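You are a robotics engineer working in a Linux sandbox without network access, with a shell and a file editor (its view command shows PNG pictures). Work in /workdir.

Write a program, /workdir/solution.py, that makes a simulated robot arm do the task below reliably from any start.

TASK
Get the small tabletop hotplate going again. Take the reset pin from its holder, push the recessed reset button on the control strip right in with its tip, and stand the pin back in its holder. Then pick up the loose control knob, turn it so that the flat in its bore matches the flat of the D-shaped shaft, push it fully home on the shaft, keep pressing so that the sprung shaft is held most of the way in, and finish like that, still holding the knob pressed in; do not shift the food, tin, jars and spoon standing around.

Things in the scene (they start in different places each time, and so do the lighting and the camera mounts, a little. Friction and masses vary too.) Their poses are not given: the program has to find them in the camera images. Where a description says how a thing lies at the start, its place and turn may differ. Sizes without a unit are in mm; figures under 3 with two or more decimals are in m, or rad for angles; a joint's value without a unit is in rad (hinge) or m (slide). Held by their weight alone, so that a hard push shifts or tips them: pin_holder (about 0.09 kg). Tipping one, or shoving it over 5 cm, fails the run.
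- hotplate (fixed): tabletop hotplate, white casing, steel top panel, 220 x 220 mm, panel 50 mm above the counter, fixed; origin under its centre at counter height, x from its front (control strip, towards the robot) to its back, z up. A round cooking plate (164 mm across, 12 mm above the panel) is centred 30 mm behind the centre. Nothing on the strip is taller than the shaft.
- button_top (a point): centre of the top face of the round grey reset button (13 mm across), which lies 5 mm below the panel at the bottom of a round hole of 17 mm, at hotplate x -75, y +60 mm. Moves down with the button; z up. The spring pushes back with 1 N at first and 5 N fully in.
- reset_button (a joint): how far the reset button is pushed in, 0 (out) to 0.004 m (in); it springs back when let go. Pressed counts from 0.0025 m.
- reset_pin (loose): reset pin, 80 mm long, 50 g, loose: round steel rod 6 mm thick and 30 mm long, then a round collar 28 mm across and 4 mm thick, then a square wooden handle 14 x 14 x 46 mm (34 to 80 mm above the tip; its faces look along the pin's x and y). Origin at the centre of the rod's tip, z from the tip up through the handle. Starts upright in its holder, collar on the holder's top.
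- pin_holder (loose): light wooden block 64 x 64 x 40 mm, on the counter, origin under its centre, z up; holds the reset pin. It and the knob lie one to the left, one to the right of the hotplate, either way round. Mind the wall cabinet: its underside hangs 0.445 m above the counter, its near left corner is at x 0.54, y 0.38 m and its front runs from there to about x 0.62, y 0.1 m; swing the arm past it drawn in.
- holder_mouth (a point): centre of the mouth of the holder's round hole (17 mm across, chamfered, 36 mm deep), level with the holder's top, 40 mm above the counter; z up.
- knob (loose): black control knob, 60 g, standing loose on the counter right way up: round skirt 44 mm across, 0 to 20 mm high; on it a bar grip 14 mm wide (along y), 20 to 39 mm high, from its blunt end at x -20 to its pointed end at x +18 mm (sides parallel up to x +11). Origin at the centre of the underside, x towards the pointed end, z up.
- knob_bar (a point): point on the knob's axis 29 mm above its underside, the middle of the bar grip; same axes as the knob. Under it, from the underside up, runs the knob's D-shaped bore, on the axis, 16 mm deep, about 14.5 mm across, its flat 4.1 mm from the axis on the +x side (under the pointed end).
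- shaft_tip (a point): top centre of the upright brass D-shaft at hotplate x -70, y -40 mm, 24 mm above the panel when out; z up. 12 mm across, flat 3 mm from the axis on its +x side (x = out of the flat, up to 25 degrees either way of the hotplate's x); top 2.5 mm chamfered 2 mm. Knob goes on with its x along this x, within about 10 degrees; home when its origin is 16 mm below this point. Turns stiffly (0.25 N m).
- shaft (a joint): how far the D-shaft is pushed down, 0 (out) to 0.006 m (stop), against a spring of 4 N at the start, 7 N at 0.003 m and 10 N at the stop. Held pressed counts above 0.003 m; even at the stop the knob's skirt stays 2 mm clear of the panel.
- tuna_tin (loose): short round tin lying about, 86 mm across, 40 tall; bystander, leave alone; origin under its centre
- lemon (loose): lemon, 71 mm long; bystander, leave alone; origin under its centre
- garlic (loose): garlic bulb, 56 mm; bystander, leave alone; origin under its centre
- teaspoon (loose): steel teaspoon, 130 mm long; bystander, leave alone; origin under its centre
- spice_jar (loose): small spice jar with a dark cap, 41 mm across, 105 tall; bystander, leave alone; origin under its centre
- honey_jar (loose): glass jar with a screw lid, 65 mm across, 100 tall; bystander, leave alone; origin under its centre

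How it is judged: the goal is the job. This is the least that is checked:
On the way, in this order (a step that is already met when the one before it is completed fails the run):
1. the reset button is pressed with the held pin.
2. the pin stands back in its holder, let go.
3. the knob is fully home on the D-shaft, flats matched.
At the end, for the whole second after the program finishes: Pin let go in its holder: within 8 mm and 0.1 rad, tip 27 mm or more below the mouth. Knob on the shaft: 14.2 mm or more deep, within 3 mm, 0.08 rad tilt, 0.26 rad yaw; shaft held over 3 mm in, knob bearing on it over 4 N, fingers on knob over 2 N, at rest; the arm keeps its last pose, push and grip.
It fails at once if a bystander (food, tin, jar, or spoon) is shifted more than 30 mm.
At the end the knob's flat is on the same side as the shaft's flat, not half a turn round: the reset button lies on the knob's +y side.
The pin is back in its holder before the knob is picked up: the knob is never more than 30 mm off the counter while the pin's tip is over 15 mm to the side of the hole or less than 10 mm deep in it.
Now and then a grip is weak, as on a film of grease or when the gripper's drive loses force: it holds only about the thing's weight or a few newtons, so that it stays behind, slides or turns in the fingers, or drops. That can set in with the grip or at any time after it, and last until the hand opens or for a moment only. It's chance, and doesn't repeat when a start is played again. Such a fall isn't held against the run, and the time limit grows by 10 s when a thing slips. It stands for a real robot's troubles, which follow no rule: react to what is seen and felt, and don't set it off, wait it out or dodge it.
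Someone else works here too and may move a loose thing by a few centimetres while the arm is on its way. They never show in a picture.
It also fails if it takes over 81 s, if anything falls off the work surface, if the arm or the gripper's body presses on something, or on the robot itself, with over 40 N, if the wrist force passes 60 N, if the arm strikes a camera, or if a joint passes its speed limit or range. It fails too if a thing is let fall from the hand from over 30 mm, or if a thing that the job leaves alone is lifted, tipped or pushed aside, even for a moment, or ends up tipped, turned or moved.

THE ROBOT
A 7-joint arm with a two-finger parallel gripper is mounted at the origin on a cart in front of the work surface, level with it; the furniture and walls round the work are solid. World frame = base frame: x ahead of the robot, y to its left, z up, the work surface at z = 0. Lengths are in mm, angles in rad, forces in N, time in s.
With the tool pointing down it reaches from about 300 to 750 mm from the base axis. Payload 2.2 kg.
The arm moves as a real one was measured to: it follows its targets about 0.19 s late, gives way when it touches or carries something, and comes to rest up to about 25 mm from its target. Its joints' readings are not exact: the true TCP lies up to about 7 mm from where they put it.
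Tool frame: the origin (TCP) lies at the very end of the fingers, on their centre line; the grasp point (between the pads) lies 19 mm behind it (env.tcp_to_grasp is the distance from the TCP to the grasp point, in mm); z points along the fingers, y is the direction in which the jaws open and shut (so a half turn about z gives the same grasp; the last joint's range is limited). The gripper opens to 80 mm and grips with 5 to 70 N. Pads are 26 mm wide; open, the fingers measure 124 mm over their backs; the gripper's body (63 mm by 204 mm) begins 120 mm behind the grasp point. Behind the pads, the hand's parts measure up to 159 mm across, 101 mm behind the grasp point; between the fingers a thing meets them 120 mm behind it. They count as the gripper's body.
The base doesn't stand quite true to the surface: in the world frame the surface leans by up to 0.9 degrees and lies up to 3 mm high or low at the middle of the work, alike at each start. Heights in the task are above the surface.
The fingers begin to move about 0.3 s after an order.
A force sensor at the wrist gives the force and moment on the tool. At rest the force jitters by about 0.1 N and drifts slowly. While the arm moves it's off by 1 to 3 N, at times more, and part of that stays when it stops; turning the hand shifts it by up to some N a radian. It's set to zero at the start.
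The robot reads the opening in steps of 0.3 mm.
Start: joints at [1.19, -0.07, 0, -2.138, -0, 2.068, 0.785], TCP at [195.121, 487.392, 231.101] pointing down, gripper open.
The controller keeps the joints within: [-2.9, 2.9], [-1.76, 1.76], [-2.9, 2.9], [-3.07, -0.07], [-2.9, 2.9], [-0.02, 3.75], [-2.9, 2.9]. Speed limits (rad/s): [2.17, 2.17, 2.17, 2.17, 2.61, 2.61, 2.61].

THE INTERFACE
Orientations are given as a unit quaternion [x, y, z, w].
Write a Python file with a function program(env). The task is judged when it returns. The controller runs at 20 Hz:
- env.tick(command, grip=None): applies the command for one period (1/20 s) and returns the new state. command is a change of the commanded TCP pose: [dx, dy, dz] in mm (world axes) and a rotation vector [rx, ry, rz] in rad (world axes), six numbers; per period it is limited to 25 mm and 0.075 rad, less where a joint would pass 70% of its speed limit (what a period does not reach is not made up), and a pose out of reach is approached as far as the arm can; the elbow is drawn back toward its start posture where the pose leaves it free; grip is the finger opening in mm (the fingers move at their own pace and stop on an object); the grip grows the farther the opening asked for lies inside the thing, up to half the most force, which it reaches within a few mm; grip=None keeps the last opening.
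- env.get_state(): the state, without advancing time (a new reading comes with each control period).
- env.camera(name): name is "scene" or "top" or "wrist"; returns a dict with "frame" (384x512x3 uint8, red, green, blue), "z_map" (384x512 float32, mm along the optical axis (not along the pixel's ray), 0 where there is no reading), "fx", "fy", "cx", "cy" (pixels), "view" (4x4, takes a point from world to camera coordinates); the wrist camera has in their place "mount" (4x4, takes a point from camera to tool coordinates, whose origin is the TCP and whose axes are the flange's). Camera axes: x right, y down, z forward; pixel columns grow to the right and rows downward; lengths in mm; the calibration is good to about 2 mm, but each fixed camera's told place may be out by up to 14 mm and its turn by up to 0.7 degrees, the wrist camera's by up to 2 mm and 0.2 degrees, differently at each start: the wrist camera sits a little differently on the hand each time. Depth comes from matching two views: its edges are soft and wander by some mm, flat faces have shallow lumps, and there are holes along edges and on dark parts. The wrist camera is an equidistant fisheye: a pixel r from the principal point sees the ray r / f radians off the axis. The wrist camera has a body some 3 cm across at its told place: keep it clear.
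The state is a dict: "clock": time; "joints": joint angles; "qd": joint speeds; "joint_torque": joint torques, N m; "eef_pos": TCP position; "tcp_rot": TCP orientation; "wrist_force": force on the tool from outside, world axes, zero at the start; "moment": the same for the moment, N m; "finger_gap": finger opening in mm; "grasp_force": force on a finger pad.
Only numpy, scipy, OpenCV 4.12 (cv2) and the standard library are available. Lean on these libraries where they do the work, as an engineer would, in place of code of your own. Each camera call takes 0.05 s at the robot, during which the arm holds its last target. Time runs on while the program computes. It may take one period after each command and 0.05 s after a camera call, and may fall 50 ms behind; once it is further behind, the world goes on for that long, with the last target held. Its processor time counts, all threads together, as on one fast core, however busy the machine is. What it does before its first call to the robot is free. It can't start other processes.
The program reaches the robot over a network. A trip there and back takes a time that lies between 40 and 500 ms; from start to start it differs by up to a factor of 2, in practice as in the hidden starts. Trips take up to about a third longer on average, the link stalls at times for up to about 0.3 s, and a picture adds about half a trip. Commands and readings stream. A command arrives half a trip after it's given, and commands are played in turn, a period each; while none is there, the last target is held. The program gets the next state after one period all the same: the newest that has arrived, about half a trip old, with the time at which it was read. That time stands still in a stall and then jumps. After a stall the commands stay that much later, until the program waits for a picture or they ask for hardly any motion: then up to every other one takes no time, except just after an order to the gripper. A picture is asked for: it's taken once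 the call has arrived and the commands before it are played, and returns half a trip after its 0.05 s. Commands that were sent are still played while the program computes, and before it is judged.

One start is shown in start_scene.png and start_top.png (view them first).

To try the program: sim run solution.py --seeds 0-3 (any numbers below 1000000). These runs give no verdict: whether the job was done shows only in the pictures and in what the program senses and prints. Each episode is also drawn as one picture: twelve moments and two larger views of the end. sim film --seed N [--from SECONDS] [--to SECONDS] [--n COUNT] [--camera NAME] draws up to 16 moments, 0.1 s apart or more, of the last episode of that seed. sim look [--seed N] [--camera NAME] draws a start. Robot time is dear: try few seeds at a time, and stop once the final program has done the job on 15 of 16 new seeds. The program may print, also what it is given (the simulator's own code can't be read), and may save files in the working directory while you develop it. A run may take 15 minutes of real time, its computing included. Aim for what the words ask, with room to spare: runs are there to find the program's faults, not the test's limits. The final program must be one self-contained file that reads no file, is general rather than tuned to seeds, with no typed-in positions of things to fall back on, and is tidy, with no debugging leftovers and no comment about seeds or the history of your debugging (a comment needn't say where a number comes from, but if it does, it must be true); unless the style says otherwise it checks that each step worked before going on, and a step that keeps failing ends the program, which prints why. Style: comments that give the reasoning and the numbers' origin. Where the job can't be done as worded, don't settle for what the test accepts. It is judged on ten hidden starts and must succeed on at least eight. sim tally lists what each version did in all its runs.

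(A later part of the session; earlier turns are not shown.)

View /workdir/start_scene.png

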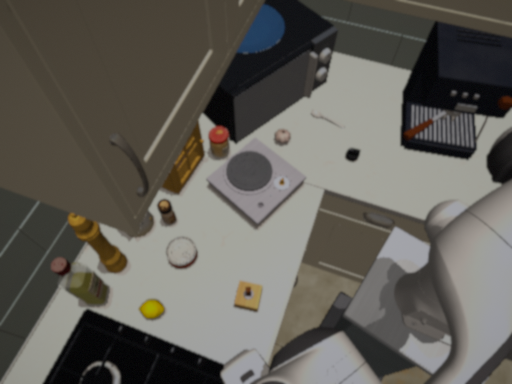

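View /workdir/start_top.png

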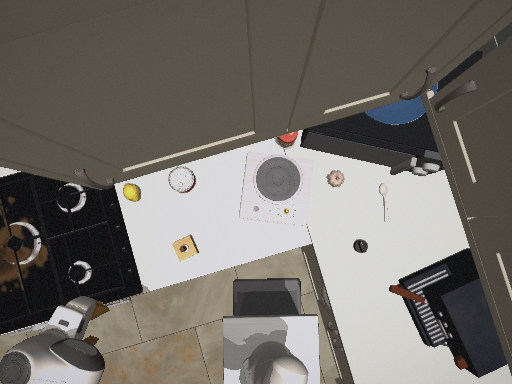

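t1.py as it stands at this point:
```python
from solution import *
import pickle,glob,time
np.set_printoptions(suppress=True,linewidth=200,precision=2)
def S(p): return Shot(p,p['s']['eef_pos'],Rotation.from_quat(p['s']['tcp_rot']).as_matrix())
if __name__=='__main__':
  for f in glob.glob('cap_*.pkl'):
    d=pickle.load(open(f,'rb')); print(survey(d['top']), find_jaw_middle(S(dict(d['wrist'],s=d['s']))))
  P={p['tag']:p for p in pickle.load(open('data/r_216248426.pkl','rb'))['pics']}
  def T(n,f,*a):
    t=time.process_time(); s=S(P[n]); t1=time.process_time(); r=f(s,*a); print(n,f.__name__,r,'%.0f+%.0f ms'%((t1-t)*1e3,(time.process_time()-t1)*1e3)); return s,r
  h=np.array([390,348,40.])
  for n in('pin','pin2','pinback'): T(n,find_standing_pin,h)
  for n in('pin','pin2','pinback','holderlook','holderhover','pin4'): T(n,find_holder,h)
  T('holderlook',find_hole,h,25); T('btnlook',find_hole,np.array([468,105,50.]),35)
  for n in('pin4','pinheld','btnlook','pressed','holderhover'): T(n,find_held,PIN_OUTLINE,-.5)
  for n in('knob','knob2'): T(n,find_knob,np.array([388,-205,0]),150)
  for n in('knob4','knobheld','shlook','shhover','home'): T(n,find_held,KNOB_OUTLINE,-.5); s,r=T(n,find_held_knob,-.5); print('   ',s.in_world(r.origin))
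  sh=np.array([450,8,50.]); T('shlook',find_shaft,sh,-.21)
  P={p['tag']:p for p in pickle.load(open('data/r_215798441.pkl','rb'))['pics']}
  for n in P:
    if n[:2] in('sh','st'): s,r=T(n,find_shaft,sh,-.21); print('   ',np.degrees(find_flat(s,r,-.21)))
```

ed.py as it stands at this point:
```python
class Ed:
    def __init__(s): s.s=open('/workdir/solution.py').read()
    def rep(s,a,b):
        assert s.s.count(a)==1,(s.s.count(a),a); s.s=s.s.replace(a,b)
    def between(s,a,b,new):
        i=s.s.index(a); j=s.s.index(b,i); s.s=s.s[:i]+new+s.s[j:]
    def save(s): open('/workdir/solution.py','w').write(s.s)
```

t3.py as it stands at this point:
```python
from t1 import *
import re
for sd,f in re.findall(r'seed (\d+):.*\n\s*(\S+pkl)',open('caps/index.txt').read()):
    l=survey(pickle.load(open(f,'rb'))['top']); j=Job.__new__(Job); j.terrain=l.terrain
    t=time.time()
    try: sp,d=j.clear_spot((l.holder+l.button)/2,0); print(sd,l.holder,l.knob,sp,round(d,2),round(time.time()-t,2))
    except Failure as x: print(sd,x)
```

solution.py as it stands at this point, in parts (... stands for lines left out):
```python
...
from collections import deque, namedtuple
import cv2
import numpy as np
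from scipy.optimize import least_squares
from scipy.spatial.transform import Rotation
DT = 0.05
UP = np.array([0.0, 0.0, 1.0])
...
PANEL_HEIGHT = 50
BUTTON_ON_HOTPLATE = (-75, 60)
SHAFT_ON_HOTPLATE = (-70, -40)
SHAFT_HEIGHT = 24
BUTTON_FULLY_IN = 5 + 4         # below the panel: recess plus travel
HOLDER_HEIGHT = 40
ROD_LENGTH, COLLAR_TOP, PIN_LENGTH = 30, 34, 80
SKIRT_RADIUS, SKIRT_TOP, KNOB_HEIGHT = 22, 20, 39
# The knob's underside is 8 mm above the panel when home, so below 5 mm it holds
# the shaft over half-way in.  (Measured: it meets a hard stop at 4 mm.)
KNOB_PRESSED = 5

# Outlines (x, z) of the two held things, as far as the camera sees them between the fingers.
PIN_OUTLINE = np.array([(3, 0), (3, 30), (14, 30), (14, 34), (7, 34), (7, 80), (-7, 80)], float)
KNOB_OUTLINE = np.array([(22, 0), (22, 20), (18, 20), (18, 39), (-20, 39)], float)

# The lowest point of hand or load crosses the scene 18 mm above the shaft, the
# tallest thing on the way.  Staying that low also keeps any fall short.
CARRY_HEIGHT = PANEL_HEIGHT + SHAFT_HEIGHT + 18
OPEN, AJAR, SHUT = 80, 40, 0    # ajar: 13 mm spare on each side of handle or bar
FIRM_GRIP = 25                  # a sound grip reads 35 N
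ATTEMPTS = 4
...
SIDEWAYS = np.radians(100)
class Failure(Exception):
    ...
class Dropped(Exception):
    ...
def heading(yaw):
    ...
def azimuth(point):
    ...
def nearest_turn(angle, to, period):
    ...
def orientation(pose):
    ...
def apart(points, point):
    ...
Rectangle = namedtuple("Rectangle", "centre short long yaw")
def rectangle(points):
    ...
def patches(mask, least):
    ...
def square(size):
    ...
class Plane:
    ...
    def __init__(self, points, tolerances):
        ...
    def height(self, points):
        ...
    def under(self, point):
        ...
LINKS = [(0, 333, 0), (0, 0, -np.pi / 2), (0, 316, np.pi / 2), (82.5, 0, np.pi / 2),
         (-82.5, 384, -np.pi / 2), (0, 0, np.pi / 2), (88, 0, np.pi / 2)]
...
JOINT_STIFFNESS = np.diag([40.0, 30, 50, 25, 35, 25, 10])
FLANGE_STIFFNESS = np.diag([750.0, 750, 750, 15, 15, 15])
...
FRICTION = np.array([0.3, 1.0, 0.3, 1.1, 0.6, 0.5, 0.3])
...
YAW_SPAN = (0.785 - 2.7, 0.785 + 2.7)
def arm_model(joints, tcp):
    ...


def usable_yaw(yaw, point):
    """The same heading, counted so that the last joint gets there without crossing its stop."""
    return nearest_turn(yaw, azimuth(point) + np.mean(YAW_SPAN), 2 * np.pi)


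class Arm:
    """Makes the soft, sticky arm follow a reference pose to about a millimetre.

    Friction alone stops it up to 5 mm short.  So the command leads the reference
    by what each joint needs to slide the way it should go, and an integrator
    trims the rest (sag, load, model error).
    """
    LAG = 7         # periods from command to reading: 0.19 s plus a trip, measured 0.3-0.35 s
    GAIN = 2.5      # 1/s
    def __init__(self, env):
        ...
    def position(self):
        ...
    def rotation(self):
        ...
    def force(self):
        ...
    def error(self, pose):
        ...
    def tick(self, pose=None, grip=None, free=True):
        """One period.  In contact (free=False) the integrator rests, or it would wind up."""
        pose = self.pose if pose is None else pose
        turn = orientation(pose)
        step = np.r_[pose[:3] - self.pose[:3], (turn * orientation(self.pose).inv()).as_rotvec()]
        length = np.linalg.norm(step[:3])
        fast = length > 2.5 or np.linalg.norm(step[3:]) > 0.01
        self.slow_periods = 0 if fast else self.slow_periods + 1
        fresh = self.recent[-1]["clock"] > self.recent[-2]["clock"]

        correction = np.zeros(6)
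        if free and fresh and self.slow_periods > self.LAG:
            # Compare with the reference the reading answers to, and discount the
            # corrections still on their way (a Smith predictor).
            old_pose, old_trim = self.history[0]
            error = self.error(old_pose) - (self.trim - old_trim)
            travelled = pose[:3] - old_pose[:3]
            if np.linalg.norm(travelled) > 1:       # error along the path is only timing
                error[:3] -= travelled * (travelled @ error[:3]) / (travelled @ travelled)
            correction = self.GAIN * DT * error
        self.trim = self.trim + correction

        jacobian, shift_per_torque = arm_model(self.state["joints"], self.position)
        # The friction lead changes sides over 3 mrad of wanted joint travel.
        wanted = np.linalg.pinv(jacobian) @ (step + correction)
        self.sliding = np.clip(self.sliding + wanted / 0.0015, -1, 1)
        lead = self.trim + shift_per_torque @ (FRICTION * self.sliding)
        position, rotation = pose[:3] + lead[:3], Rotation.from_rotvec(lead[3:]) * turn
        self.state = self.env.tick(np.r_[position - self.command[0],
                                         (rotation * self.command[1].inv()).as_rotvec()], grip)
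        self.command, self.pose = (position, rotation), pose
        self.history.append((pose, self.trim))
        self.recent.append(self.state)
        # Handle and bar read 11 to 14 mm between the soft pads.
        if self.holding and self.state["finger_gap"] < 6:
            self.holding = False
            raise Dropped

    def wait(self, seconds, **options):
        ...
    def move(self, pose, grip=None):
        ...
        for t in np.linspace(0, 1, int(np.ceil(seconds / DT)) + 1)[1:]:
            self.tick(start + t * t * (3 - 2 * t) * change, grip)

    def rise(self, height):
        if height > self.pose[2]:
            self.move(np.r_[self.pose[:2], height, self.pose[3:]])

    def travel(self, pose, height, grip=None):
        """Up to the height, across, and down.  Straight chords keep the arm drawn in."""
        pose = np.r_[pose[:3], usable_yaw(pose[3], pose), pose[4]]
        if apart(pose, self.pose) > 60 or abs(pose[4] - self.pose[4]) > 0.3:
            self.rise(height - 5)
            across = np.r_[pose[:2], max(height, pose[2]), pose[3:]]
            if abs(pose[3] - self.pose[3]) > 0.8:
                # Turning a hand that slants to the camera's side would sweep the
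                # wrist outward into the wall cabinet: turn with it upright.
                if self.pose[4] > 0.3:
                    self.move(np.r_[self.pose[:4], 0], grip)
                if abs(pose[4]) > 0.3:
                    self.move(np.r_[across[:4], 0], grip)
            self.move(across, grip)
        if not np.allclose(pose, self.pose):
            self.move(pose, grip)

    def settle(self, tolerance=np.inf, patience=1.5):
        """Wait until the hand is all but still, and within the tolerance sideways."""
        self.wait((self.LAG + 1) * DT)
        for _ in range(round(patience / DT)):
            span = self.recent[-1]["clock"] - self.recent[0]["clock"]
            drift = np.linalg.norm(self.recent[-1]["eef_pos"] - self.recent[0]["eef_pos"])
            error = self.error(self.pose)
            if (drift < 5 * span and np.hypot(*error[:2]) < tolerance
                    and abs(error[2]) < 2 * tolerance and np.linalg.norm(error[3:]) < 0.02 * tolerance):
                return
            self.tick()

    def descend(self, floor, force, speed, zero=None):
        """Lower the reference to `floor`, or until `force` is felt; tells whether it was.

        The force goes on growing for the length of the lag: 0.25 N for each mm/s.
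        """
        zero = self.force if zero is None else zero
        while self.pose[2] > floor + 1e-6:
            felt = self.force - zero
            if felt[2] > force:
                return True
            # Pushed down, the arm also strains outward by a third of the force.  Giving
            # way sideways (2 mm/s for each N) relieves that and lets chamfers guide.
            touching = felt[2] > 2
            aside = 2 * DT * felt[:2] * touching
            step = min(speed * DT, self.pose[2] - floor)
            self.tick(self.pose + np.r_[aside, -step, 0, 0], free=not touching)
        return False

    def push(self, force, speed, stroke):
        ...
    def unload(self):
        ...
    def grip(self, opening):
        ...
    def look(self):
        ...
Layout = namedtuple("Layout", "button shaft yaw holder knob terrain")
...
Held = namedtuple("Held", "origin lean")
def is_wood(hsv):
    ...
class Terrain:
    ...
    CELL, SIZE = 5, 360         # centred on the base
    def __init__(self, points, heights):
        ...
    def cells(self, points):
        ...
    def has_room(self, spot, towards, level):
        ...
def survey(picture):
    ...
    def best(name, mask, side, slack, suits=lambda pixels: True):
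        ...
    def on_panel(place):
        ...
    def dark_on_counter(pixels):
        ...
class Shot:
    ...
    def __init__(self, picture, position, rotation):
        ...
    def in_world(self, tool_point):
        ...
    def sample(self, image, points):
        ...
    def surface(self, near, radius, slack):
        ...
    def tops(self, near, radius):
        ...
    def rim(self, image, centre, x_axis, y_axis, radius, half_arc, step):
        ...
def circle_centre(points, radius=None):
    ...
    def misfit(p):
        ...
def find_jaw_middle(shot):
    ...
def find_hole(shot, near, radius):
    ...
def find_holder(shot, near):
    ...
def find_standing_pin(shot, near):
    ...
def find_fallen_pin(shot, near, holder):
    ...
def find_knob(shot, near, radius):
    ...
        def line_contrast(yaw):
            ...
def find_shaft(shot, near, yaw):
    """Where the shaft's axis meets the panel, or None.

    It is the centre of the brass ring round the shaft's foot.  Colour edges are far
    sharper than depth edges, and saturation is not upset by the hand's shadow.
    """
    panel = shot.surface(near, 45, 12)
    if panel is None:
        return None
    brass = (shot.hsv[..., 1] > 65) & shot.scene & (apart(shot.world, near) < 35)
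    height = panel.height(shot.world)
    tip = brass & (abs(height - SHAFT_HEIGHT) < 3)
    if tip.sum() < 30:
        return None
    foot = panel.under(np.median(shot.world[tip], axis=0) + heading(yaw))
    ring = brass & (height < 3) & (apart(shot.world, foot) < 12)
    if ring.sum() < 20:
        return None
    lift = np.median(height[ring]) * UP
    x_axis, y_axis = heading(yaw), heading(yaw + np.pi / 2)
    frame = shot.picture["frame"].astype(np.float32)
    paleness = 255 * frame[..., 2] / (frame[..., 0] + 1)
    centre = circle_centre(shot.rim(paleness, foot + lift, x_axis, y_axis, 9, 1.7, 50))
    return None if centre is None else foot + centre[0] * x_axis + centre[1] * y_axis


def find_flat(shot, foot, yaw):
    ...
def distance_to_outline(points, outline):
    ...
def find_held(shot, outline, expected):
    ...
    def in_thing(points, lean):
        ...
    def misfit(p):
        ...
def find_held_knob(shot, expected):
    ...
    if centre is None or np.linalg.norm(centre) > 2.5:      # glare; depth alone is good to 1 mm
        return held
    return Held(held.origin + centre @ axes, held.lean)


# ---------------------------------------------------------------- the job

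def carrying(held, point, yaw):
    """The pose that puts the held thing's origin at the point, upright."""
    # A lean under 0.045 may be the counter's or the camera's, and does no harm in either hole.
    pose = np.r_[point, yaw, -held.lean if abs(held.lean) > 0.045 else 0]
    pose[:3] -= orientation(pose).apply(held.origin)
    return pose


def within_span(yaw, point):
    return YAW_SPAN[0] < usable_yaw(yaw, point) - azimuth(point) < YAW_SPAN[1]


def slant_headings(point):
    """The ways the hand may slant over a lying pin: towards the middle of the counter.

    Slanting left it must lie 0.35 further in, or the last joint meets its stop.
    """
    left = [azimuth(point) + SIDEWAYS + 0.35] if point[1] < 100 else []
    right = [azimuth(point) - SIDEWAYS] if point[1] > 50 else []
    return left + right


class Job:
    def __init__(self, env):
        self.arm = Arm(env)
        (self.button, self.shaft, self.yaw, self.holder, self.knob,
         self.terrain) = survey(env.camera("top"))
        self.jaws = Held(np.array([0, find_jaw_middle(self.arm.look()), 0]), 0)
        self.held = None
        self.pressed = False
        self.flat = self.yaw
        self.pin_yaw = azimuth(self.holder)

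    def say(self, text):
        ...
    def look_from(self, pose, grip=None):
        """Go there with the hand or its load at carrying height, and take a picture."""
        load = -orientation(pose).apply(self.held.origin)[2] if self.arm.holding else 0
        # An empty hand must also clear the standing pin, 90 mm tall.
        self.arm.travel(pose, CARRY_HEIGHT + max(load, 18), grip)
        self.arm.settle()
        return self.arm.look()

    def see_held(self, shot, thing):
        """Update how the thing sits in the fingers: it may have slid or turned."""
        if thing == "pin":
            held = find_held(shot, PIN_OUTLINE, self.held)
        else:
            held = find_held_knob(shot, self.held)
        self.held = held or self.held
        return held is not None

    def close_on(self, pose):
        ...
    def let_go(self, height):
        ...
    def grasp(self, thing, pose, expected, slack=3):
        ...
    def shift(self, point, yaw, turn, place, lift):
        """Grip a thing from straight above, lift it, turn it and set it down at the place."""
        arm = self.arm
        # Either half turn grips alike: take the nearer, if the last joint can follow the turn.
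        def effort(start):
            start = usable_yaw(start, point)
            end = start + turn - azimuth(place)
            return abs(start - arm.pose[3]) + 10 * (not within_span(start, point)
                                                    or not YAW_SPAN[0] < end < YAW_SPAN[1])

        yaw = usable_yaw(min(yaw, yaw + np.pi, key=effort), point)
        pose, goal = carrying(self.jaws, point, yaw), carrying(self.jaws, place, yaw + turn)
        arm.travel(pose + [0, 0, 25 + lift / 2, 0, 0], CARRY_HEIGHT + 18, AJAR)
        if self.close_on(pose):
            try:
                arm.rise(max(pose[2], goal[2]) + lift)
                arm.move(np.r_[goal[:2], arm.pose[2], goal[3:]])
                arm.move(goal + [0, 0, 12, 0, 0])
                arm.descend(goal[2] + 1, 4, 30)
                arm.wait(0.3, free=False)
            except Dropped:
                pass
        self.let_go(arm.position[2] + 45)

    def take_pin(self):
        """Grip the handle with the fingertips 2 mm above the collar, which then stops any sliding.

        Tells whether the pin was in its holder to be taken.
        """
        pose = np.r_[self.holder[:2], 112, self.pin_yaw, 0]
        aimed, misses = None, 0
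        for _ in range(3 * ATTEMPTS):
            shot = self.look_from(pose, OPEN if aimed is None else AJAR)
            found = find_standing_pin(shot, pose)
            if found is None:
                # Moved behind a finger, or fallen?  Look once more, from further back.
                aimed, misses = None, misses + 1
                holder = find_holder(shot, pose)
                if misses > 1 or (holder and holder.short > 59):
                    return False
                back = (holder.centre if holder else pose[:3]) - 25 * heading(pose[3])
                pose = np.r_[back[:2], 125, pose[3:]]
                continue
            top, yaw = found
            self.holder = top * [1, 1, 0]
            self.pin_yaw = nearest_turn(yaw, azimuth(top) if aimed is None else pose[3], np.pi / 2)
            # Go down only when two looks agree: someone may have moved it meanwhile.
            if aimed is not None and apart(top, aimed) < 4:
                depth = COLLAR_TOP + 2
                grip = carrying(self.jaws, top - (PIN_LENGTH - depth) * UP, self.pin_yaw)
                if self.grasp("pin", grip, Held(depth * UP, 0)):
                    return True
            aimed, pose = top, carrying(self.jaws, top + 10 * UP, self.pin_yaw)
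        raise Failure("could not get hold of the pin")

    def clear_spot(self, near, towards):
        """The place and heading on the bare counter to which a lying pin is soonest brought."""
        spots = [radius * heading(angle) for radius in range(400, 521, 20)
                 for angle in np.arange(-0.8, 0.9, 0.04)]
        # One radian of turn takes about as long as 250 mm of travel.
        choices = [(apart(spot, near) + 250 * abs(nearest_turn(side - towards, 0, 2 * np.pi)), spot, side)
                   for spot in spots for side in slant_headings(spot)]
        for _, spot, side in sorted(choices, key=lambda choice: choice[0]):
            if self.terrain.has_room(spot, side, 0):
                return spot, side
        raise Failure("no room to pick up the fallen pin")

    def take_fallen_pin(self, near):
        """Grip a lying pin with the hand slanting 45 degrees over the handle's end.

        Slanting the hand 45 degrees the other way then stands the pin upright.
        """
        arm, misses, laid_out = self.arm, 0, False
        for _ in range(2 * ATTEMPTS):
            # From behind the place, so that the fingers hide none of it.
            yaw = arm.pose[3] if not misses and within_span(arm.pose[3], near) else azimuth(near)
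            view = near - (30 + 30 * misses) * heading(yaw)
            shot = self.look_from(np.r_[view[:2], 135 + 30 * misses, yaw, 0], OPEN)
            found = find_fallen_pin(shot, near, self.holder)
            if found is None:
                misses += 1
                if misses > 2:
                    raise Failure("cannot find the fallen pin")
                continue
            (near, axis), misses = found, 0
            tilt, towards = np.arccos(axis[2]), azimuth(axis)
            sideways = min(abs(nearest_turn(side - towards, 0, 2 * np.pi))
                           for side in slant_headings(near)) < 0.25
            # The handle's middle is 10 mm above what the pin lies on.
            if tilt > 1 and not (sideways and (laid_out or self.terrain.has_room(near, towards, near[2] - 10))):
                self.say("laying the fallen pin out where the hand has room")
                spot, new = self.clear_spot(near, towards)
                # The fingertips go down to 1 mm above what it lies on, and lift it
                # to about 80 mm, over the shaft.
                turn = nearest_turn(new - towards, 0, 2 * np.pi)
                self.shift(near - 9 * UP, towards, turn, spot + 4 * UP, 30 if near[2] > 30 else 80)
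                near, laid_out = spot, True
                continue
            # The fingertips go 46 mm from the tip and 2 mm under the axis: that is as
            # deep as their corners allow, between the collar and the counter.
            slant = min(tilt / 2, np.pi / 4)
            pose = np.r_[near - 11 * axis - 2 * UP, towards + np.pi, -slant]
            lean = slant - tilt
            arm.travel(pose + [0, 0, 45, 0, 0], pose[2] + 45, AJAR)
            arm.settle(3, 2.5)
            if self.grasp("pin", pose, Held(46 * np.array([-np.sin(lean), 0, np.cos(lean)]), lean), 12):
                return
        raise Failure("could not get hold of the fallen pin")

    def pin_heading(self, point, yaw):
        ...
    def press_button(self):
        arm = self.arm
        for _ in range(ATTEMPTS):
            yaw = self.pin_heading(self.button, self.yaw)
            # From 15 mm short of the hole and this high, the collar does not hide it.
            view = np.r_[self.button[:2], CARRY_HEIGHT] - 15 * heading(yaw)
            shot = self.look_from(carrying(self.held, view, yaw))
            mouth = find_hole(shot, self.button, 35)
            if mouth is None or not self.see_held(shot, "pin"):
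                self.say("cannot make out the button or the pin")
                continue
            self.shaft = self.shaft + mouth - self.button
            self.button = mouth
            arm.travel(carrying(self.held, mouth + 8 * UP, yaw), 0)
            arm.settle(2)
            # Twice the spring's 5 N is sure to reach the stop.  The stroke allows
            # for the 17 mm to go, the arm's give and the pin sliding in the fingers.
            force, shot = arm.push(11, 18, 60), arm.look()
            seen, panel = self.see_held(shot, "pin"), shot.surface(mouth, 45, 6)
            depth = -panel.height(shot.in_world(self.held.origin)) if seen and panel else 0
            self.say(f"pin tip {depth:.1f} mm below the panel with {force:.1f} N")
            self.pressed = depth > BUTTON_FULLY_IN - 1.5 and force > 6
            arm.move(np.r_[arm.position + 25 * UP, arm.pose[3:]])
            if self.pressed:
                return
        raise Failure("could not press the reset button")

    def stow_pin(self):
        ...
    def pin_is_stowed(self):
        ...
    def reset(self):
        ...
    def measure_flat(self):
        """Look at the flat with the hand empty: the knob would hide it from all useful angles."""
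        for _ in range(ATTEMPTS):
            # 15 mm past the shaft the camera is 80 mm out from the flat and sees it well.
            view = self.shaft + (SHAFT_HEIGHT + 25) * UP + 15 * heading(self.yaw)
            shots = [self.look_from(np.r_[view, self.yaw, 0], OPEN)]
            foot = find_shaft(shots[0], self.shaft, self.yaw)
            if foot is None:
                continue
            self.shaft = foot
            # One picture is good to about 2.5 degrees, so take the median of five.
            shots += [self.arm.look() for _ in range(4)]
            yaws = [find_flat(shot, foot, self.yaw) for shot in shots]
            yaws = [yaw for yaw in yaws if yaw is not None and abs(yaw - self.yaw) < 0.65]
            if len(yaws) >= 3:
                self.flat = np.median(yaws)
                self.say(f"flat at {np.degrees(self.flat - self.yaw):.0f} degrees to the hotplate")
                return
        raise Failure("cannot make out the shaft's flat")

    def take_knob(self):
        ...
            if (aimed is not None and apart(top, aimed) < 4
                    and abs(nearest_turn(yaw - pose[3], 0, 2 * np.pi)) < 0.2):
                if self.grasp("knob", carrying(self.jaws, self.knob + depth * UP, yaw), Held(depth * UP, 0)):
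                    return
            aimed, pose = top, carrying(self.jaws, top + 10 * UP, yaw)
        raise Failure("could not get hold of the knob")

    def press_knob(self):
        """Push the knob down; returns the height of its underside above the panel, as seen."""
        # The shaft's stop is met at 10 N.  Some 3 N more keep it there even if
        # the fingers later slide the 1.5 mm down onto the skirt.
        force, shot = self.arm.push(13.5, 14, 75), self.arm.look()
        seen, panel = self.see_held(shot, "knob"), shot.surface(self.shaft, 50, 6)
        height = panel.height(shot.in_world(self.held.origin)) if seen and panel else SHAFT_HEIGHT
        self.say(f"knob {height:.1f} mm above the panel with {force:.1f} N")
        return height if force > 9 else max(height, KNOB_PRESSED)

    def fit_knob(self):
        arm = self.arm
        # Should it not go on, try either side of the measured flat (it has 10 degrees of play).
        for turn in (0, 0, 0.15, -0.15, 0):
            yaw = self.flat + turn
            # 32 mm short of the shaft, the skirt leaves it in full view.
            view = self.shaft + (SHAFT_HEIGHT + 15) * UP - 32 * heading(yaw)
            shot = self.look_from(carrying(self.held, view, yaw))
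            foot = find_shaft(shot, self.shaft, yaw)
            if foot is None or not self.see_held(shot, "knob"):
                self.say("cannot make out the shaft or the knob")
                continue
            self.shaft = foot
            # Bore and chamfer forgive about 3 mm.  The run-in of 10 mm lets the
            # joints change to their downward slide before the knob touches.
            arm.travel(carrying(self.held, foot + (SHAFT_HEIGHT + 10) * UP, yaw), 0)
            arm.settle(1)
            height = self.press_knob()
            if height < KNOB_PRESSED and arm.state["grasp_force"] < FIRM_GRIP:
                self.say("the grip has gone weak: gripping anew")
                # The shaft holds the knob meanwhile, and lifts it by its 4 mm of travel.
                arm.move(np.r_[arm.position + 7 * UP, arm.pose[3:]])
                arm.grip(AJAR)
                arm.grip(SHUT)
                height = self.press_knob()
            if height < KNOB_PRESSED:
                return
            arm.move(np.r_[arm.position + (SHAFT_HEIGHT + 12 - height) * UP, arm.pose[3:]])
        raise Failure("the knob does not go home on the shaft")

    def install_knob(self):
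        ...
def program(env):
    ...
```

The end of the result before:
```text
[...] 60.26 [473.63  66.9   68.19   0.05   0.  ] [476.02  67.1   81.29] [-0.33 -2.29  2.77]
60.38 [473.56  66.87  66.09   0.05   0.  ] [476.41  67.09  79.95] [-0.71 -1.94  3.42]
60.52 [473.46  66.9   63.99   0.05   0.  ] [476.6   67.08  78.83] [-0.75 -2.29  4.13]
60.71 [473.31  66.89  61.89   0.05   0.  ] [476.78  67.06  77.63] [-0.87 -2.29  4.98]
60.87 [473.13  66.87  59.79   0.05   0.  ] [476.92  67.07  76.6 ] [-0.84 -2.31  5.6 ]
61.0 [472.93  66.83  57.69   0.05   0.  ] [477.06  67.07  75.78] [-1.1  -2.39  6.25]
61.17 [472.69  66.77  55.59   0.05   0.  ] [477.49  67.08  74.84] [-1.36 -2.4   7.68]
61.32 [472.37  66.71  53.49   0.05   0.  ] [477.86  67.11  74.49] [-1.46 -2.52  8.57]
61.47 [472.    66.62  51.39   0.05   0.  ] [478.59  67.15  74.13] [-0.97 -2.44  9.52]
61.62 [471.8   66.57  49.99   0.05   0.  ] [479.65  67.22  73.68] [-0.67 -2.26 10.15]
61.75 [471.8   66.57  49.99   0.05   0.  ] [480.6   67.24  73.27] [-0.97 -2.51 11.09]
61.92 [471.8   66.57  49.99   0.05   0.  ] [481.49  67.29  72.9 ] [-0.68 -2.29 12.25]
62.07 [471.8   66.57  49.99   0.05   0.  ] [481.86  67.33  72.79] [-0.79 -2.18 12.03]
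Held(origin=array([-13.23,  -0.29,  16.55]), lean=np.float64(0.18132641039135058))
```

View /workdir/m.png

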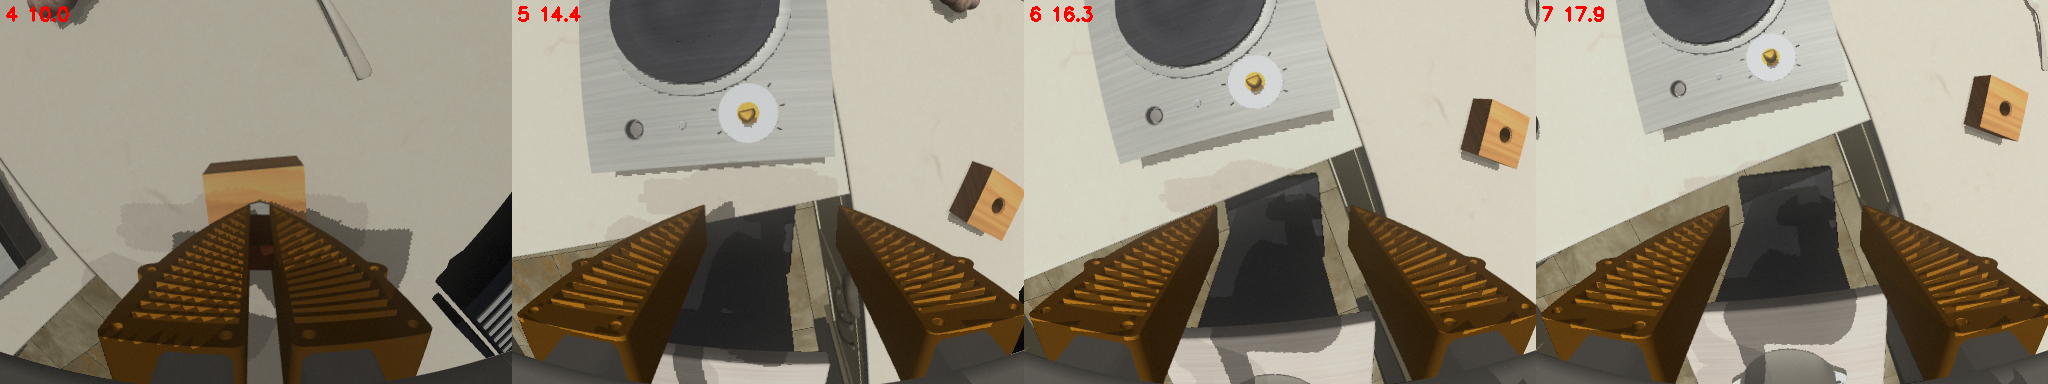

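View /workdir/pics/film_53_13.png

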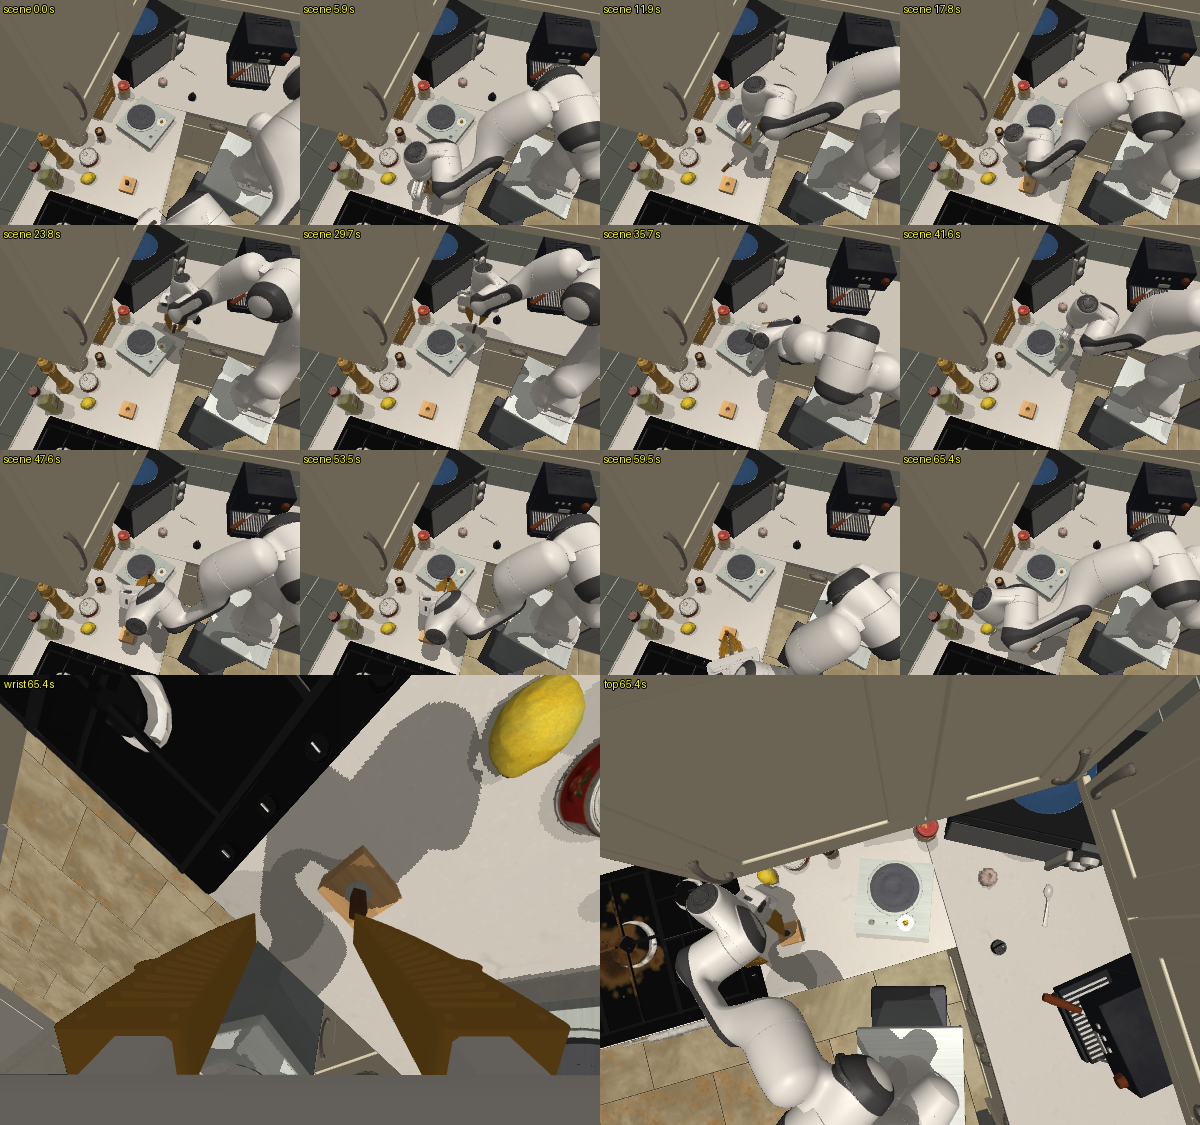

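```bash
cd /workdir; python3 -c "
from t1 import *
for f in '218679331 218647099 218688774 218655330 218908165 218922833 218954649 218902705 220403023'.split():
  d=pickle.load(open('data/r_%s.pkl'%f,'rb'));l=d['log'][-1]; J,C=arm_model(l['joints'],l['eef_pos']); c=C@J[2]/1000
  out=[]
  for i in (-3,-2,-1):
    s=S(d['pics'][i]); h=find_held_knob(s,Held(np.array([-2,find_jaw_middle(S(d['pics'][1])),21.]),0)); ax=s.rotation@[np.sin(h.lean),0,-np.cos(h.lean)]
    z=3 if i==-3 else 53
    pl=s.surface(np.r_[s.position[:2],z],130,6); x=s.rotation[:,0]; out.append((1000*(ax@x-(-ax[2]*0)*0),))
    n=np.r_[-pl.k[:2],1]; hx=x*[1,1,0]; out[-1]=(round(ax@hx,3),round(n@hx,3),round(float(pl.height(s.in_world(h.origin))),1))
  print(c[:3],c[3:]*1000,np.array(out).tolist())
"
```

View /workdir/pics/film_53_9.png

```text
[0.53 0.04 1.05] [ 0.16 -1.76  0.  ] [[-0.038, -0.016, 7.9], [-0.022, -0.022, 39.1], [-0.02, -0.022, 3.8]]
[0.52 0.   1.07] [ 0.03 -1.74  0.  ] [[-0.024, -0.022, 9.0], [-0.027, -0.023, 39.9], [-0.026, -0.023, 4.0]]
[ 0.53 -0.01  1.05] [ 0.02 -1.77  0.  ] [[-0.015, -0.008, 10.0], [-0.002, -0.016, 39.4], [-0.021, -0.017, 3.8]]
[0.47 0.01 1.11] [ 0.04 -1.62 -0.  ] [[-0.008, -0.003, 9.4], [-0.017, -0.021, 39.3], [-0.017, -0.02, 3.8]]
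[ 0.48 -0.02  1.1 ] [-0.04 -1.65 -0.  ] [[-0.009, -0.003, 8.8], [-0.006, -0.022, 38.7], [-0.009, -0.021, 3.8]]
[ 0.48 -0.05  1.1 ] [-0.18 -1.65  0.  ] [[-0.019, -0.01, 8.4], [-0.019, -0.022, 39.4], [-0.019, -0.023, 4.0]]
[ 0.51 -0.06  1.08] [-0.23 -1.74 -0.  ] [[-0.026, -0.02, 8.3], [-0.04, -0.02, 38.2], [-0.042, -0.02, 3.9]]
[ 0.49 -0.13  1.07] [-0.45 -1.66 -0.  ] [[-0.024, -0.015, 7.6], [-0.026, -0.025, 38.8], [-0.019, -0.023, 3.6]]
[0.53 0.06 1.09] [ 0.17 -1.78 -0.  ] [[-0.029, -0.018, 8.1], [-0.017, -0.02, 40.2], [0.166, -0.019, 3.8]]
```

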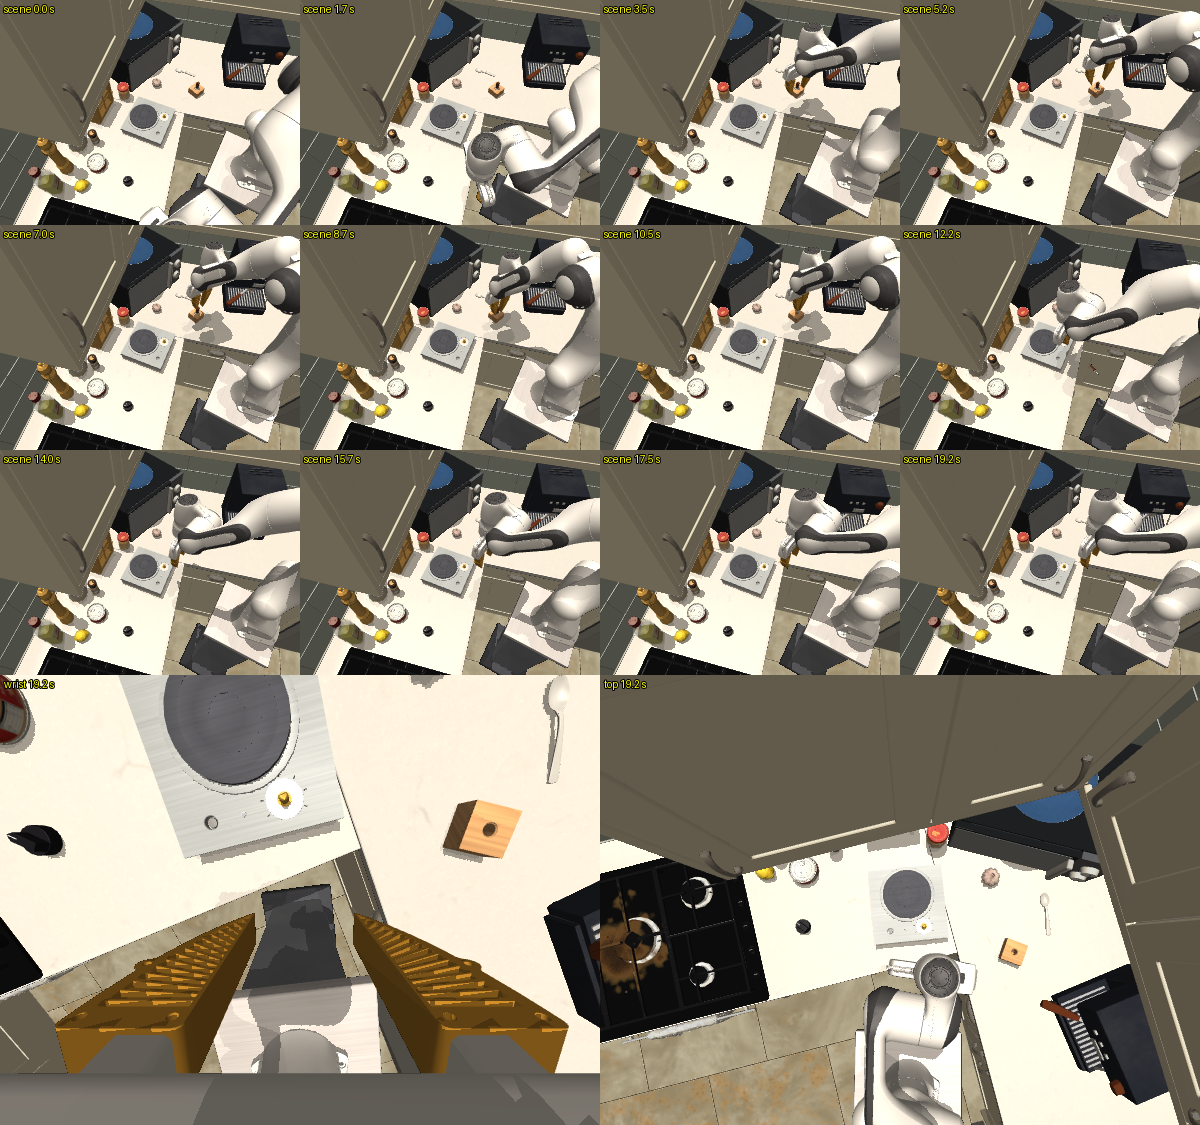

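```bash
cd /workdir; python3 - <<'E'
from ed import Ed
e=Ed()
# contact feed-forward
e.rep('''        position, rotation = pose[:3] + lead[:3]''','''        if not free:
            # Pressed straight down, the arm would also swing outward by half as much and
            # twist the thing out of a weak grip.  Ask for a purely downward force instead.
            give = shift_per_torque @ jacobian[2]
            lead -= max(self.position[2] - pose[2], 0) * give / give[2] * [1, 1, 0, 1, 1, 1]
        position, rotation = pose[:3] + lead[:3]''')
e.rep('''            # Pushed down, the arm also strains outward by a third of the force.  Giving
            # way sideways (2 mm/s for each N) relieves that and lets chamfers guide.
''','''            # Giving way sideways in contact (2 mm/s for each N) lets the chamfers guide.
''')
# cabinet
e.rep('''class Arm:''','''def drawn_in(pose):
    """The pose, pulled back from the wall cabinet's front as far as the wrist needs."""
    (x0, y0), (x1, y1) = CABINET_FRONT
    outward = heading(np.arctan2(x1 - x0, y0 - y1))
    intrusion = (pose[:3] - [x0, y0, 0]) @ outward + WRIST_ROOM
    return np.r_[pose[:3] - max(intrusion, 0) * outward, pose[3:]]


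class Arm:''')
e.rep('''KNOB_PRESSED = 5
''','''KNOB_PRESSED = 5
CABINET_FRONT = (540, 380), (620, 100)
# With the TCP over about 50 mm up, the wrist's housing (radius about 45 mm) stands
# higher than the cabinet's underside.
WRIST_ROOM = 65
''')
e.between('''    def travel(''','''    def settle''','''    def travel(self, pose, height, grip=None):
        """Up to the height, across, and down.  Straight chords keep the arm drawn in."""
        pose = np.r_[pose[:3], usable_yaw(pose[3], pose), pose[4]]
        slanting = abs(pose[4] - self.pose[4]) > 0.3
        if apart(pose, self.pose) > 60 or slanting:
            if apart(drawn_in(self.pose), self.pose) > 1:
                self.move(drawn_in(self.pose))
            self.rise(height - 5)
            if slanting and abs(pose[3] - self.pose[3]) > 0.8:
                # Turning a slanting hand would sweep the wrist out into the cabinet.
                self.move(np.r_[self.pose[:3], pose[3], 0] if abs(self.pose[4]) < 0.3
                          else np.r_[self.pose[:4], 0], grip)
                self.settle(4, 3)
            self.move(drawn_in(np.r_[pose[:2], max(height, pose[2]), pose[3:]]), grip)
            if slanting:
                # The elbow may have met its speed limit; what that lost must be trimmed back.
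                self.settle(4, 3)
        if not np.allclose(pose, self.pose):
            self.move(pose, grip)

''')
e.rep('''        self.arm.travel(pose, CARRY_HEIGHT + max(load, 18), grip)''','''        self.arm.travel(drawn_in(pose) if pose[2] > 60 else pose, CARRY_HEIGHT + max(load, 18), grip)''')
# upright relative to the panel
e.between('def carrying','def within_span','''def placing(held, point, yaw, up=UP):
    """The pose that puts a held thing's origin at the point, with its z along `up`."""
    pose = np.r_[point, yaw, up @ heading(yaw) - held.lean]
    pose[:3] -= orientation(pose).apply(held.origin)
    return pose


''')
e.s=e.s.replace("carrying(self.jaws","placing(self.jaws").replace("carrying(self.held, ","self.carrying(")
e.rep('''    def see_held(''','''    def carrying(self, point, yaw):
        return placing(self.held, point, yaw, self.up)

    def see_panel(self, shot):
        """The panel's plane, or None.  It leans some 0.02 in the arm's readings, so take `up` from it."""
        panel = shot.surface(self.shaft, 130, 8)
        if panel:
            self.up = np.r_[-panel.k[:2], 1]
        return panel

    def see_held(''')
e.rep("        self.pressed = False\n","        self.pressed = False\n        self.up = UP\n")
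e.rep("            self.button = mouth\n","            self.button = mouth\n            self.see_panel(shot)\n")
e.rep("panel = shot.surface(near, 45, 12)\n    if panel is None:\n        return None\n    brass","panel = shot.surface(near, 100, 10)\n    if panel is None:\n        return None\n    brass")
e.between('def slant_headings','class Job:','')
e.between("    def clear_spot","    def take_fallen_pin",'''    def clear_spot(self, near):
        """The nearest place on the counter where the hand has room to slant over the pin.

        Only the left side is searched: slanting towards the middle from there, the wrist
        stays over free space, and the pin can be stood up without another turn.
        """
        spots = [radius * heading(angle) for radius in range(400, 521, 20)
                 for angle in np.arange(0.15, 0.95, 0.04)]
        for spot in sorted(spots, key=lambda spot: apart(spot, near)):
            if self.terrain.has_room(spot, azimuth(spot) - SIDEWAYS, 0):
                return spot
        raise Failure("no room to pick up the fallen pin")

''')
e.between("            sideways = min(","                # The fingertips go down",'''            sideways = near[1] > 50 and abs(nearest_turn(towards - azimuth(near) + SIDEWAYS, 0, 2 * np.pi)) < 0.3
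            # The handle's middle is 10 mm above what the pin lies on.
            ready = sideways and (laid_out or self.terrain.has_room(near, towards, near[2] - 10))
            if tilt > 1 and not ready:
                self.say("laying the fallen pin out where the hand has room")
                spot = self.clear_spot(near)
''')
e.rep("turn = nearest_turn(new - towards, 0, 2 * np.pi)","turn = nearest_turn(azimuth(spot) - SIDEWAYS - towards, 0, 2 * np.pi)")
e.between("    def press_knob","    def fit_knob",'''    def press_knob(self):
        """Push the knob down.  Returns how high its underside is seen above the panel,
        and whether it is firmly held there, square and with the full force."""
        # The shaft's stop is met at 10 N.  Some 3 N more keep it there even if
        # the fingers later slide the 1.5 mm down onto the skirt.
        force, shot = self.arm.push(13.5, 14, 75), self.arm.look()
        seen, panel = self.see_held(shot, "knob"), self.see_panel(shot)
        if not (seen and panel):
            return SHAFT_HEIGHT, False
        height = panel.height(shot.in_world(self.held.origin))
        axis = shot.rotation @ [np.sin(self.held.lean), 0, -np.cos(self.held.lean)]
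        tilt = np.linalg.norm(np.cross(axis, self.up))
        self.say(f"knob {height:.1f} mm above the panel, {tilt:.3f} askew, with {force:.1f} N")
        return height, (height < KNOB_PRESSED and force > 9 and tilt < 0.05
                        and abs(self.held.origin[0]) < 8 and self.arm.state["grasp_force"] > FIRM_GRIP)

    def regrip_knob(self, yaw):
        """Let the shaft carry the knob, which rights it, and grip it afresh."""
        arm, depth = self.arm, SKIRT_TOP + 1.5
        pose = placing(self.jaws, self.shaft + (KNOB_HOME + depth) * UP, yaw, self.up)
        arm.move(np.r_[arm.position[:2], pose[2] + 1, arm.pose[3:]])
        arm.grip(AJAR)
        arm.move(pose)
        arm.settle(1.5, 0.6)
        arm.grip(SHUT)
        self.held = Held(self.jaws.origin + depth * UP, 0)
        if not arm.holding:
            raise Dropped

''')
e.between("            height = self.press_knob()\n            if height < KNOB_PRESSED and","            arm.move(np.r_[arm.position + (SHAFT",'''            height, sound = self.press_knob()
            for _ in range(ATTEMPTS - 1):
                if sound or height > KNOB_HOME + 2:
                    break
                self.say("the knob is on, but has slipped in the fingers: gripping anew")
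                self.regrip_knob(yaw)
                height, sound = self.press_knob()
            if sound:
                return
''')
e.rep('''                continue
            self.shaft = foot
            # Bore''','''                continue
            self.shaft = foot
            self.see_panel(shot)
            # Bore''')
e.between("# The knob's underside is 8","CABINET_FRONT",'''# Heights of the knob's underside above the panel: when home on the raised shaft, and
# when that is half-way in.  (Measured: it meets a hard stop at about 4 mm.)
KNOB_HOME, KNOB_PRESSED = SHAFT_HEIGHT - 16, 5
''')
e.save()
E
sed -i 's/sp,d=j.clear_spot((l.holder+l.button)\/2,0); print(sd,l.holder,l.knob,sp,round(d,2),/sp=j.clear_spot((l.holder+l.button)\/2); print(sd,l.holder,l.knob,sp,/' t3.py; python3 t3.py
S='s/(forces smoothed over 0.04 s; joint_speed as a share of its limit)//'
(cat solution.py wrap.py; echo "TRIG='pin in hand';DELAY=1.2;STOP=90"; cat inj.py) > x.py; sim run x.py --seeds 6,13 | sed "$S" 
(cat solution.py wrap.py; cat <<'E'
_pk0=Job.press_knob; _n=[]
def _pk1(s):
    h,ok=_pk0(s); _n.append(1); return h,ok and len(_n)>1
Job.press_knob=_pk1
E
) > x.py; sim run x.py --seeds 21 | sed "$S"
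```

```text
6 [ 462.86 -315.9     0.  ] [459.91 302.26   0.  ] [406.96 167.28   0.  ] 0.02
7 [401.81 344.05   0.  ] [ 453.04 -336.35    0.  ] [349.   233.67   0.  ] 0.02
8 [ 380.31 -313.47    0.  ] [441.81 273.47   0.  ] [375.11 229.98   0.  ] 0.02
9 [ 405.01 -304.52    0.  ] [478.09 334.77   0.  ] [399.94 183.42   0.  ] 0.02
10 [431.52 217.54   0.  ] [ 440.71 -188.53    0.  ] [379.18 325.92   0.  ] 0.03
11 [ 389.88 -214.19    0.  ] [396.8  254.54   0.  ] [375.75 137.16   0.  ] 0.01
12 no room to pick up the fallen pin
13 [452.95 360.     0.  ] [ 419.22 -234.03    0.  ] [409.21 250.89   0.  ] 0.01
14 [ 384.29 -221.16    0.  ] [427.36 266.81   0.  ] [366.55 205.03   0.  ] 0.02
15 [ 402.54 -189.59    0.  ] [368.09 289.01   0.  ] [374.46 190.21   0.  ] 0.02
16 [364.77 299.2    0.  ] [ 393.1  -291.71    0.  ] [436.3 200.1   0. ] 0.0
17 [ 437.93 -263.59    0.  ] [431.03 353.67   0.  ] [381.77 175.09   0.  ] 0.02
18 [ 360.64 -336.44    0.  ] [435.01 276.64   0.  ] [336.58 313.55   0.  ] 0.03
19 [ 453.91 -282.16    0.  ] [404.65 308.65   0.  ] [366.55 205.03   0.  ] 0.02
20 [ 374.6  -254.22    0.  ] [400.21 300.59   0.  ] [399.94 183.42   0.  ] 0.02
21 [ 474.88 -315.58    0.  ] [492.15 346.02   0.  ] [385.51 106.69   0.  ] 0.01
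22 [405.39 323.23   0.  ] [ 441.55 -254.25    0.  ] [399.94 183.42   0.  ] 0.01
23 [383.84 289.35   0.  ] [ 415.26 -229.23    0.  ] [425.46 174.89   0.  ] 0.0
24 [388.09 252.48   0.  ] [ 447.65 -206.64    0.  ] [337.44 368.97   0.  ] 0.04
25 [374.49 211.19   0.  ] [ 431.51 -307.16    0.  ] [462.61 128.03   0.  ] 0.01
26 [394.92 338.08   0.  ] [ 476.68 -284.27    0.  ] [410.12 208.33   0.  ] 0.0
27 [455.54 332.     0.  ] [ 397.2  -315.49    0.  ] [427.95 217.39   0.  ] 0.01
28 [325.1  305.68   0.  ] [ 432.55 -245.62    0.  ] [418.92 234.33   0.  ] 0.01
29 [393.73 238.23   0.  ] [ 383.39 -302.38    0.  ] [351.92 355.18   0.  ] 0.04
seed 6: stopped at 81.00 s: out of time (81.0 s, 0.05 s of it while the program computed)
  peaks : {'wrist_N': 9.76, 'joint_speed': 0.55}
  printed:
          held 4 True [ 2.1  0.6 36. ] -0.037 35.0
     10.9 s  pin in hand
     13.0 s  the pin has slipped out
     15.4 s  laying the fallen pin out where the hand has room
          held 7 True [26.6  0.6 27.2] -0.835 34.8
     41.9 s  pin in hand
          held 8 True [26.5  0.6 27.1] -0.836 34.8
          held 9 True [26.8  0.6 26.6] -0.844 34.9
     52.3 s  pin tip 10.0 mm below the panel with 10.0 N
          held 10 True [26.7  0.6 26.9] -0.84 34.8
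          held 11 True [27.5  0.6 26. ] -0.857 34.8
     60.0 s  pin tip 30.8 mm deep in the holder
     66.7 s  pin stands in its holder
          flat -24.6      flat -20.7      flat -23.3      flat -22.1      flat -24.7 70.0 s  flat at -21 degrees to the hotplate
          held 20 True [-2.5  0.3 22.2] -0.023 35.0
     78.2 s  knob in hand
seed 13: ran (91.53 s, 0.06 s of it while the program computed)
  peaks : {'wrist_N': 3.77, 'joint_speed': 0.46}
  printed:
          held 4 True [ 1.8  1.  37.6] -0.023 35.0
      8.2 s  pin in hand
     10.1 s  the pin has slipped out
     12.1 s  laying the fallen pin out where the hand has room
          held 7 True [21.2  1.  31.6] -0.744 12.6
     40.5 s  no sound grip on the pin
     51.6 s  no sound grip on the pin
     63.0 s  no sound grip on the pin
     74.7 s  no sound grip on the pin
     86.3 s  no sound grip on the pin
    giving up: dev stop
    q [ 0.   -0.13 -0.2  -2.48 -0.03  2.07 -1.79] [ 1.19  0.44  0.25 -2.08  1.02  2.66  2.62]
    WEAK 9.7583 40.8583 36
    /workdir/data/r_221001660.pkl
seed 6 drawn, picture: /workdir/pics/film_57_6.png
seed 13 drawn, picture: /workdir/pics/film_57_13.png
2 run
seed 21: ran (69.89 s, 0.09 s of it while the program computed)
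  peaks : {'wrist_N': 12.62, 'joint_speed': 0.44}
  printed:
          held 4 True [-0.3  0.1 45.4] -0.038 1.2
     12.2 s  no sound grip on the pin
          held 6 True [ 1.8  0.1 36.8] -0.032 35.0
     18.3 s  pin in hand
          held 7 True [ 1.4  0.1 36.5] -0.028 35.0
          held 8 True [ 1.7  0.1 36.3] -0.03 35.0
     25.8 s  pin tip 9.7 mm below the panel with 9.6 N
          held 9 True [ 1.2  0.1 36.5] -0.022 35.0
          held 10 True [ 2.9  0.1 36.6] -0.049 35.0
     33.3 s  pin tip 30.4 mm deep in the holder
     36.0 s  pin stands in its holder
          flat -22.5      flat -24.5      flat -23.4      flat -25.4      flat -21.3 39.0 s  flat at -13 degrees to the hotplate
          held 19 True [-1.5 -0.3 21.9] -0.002 35.0
     47.7 s  knob in hand
          held 20 True [-1.5 -0.3 21.8] -0.009 35.0
          held 21 True [-1.6 -0.4 21.6] -0.021 35.0
     57.4 s  knob 3.8 mm above the panel, 0.012 askew, with 13.0 N
     57.4 s  the knob is on, but has slipped in the fingers: gripping anew
          held 22 True [-2.7  0.  22.1] 0.112 35.0
     63.2 s  knob 3.8 mm above the panel, 0.111 askew, with 12.2 N
     63.2 s  the knob is on, but has slipped in the fingers: gripping anew
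          held 23 True [-1.9 -0.3 23.3] 0.022 35.0
     68.5 s  knob 3.9 mm above the panel, 0.022 askew, with 12.2 N
     68.5 s  done: holding the knob pressed in
    q [-0.6  -0.59 -0.56 -2.77 -0.25  2.07  0.13] [ 1.19  0.42  0.32 -2.02  0.11  2.5   2.39]
    WEAK 10.2667 12.5083 38
    /workdir/data/r_221247903.pkl
seed 21 drawn, picture: /workdir/pics/film_58_21.png
1 run
```

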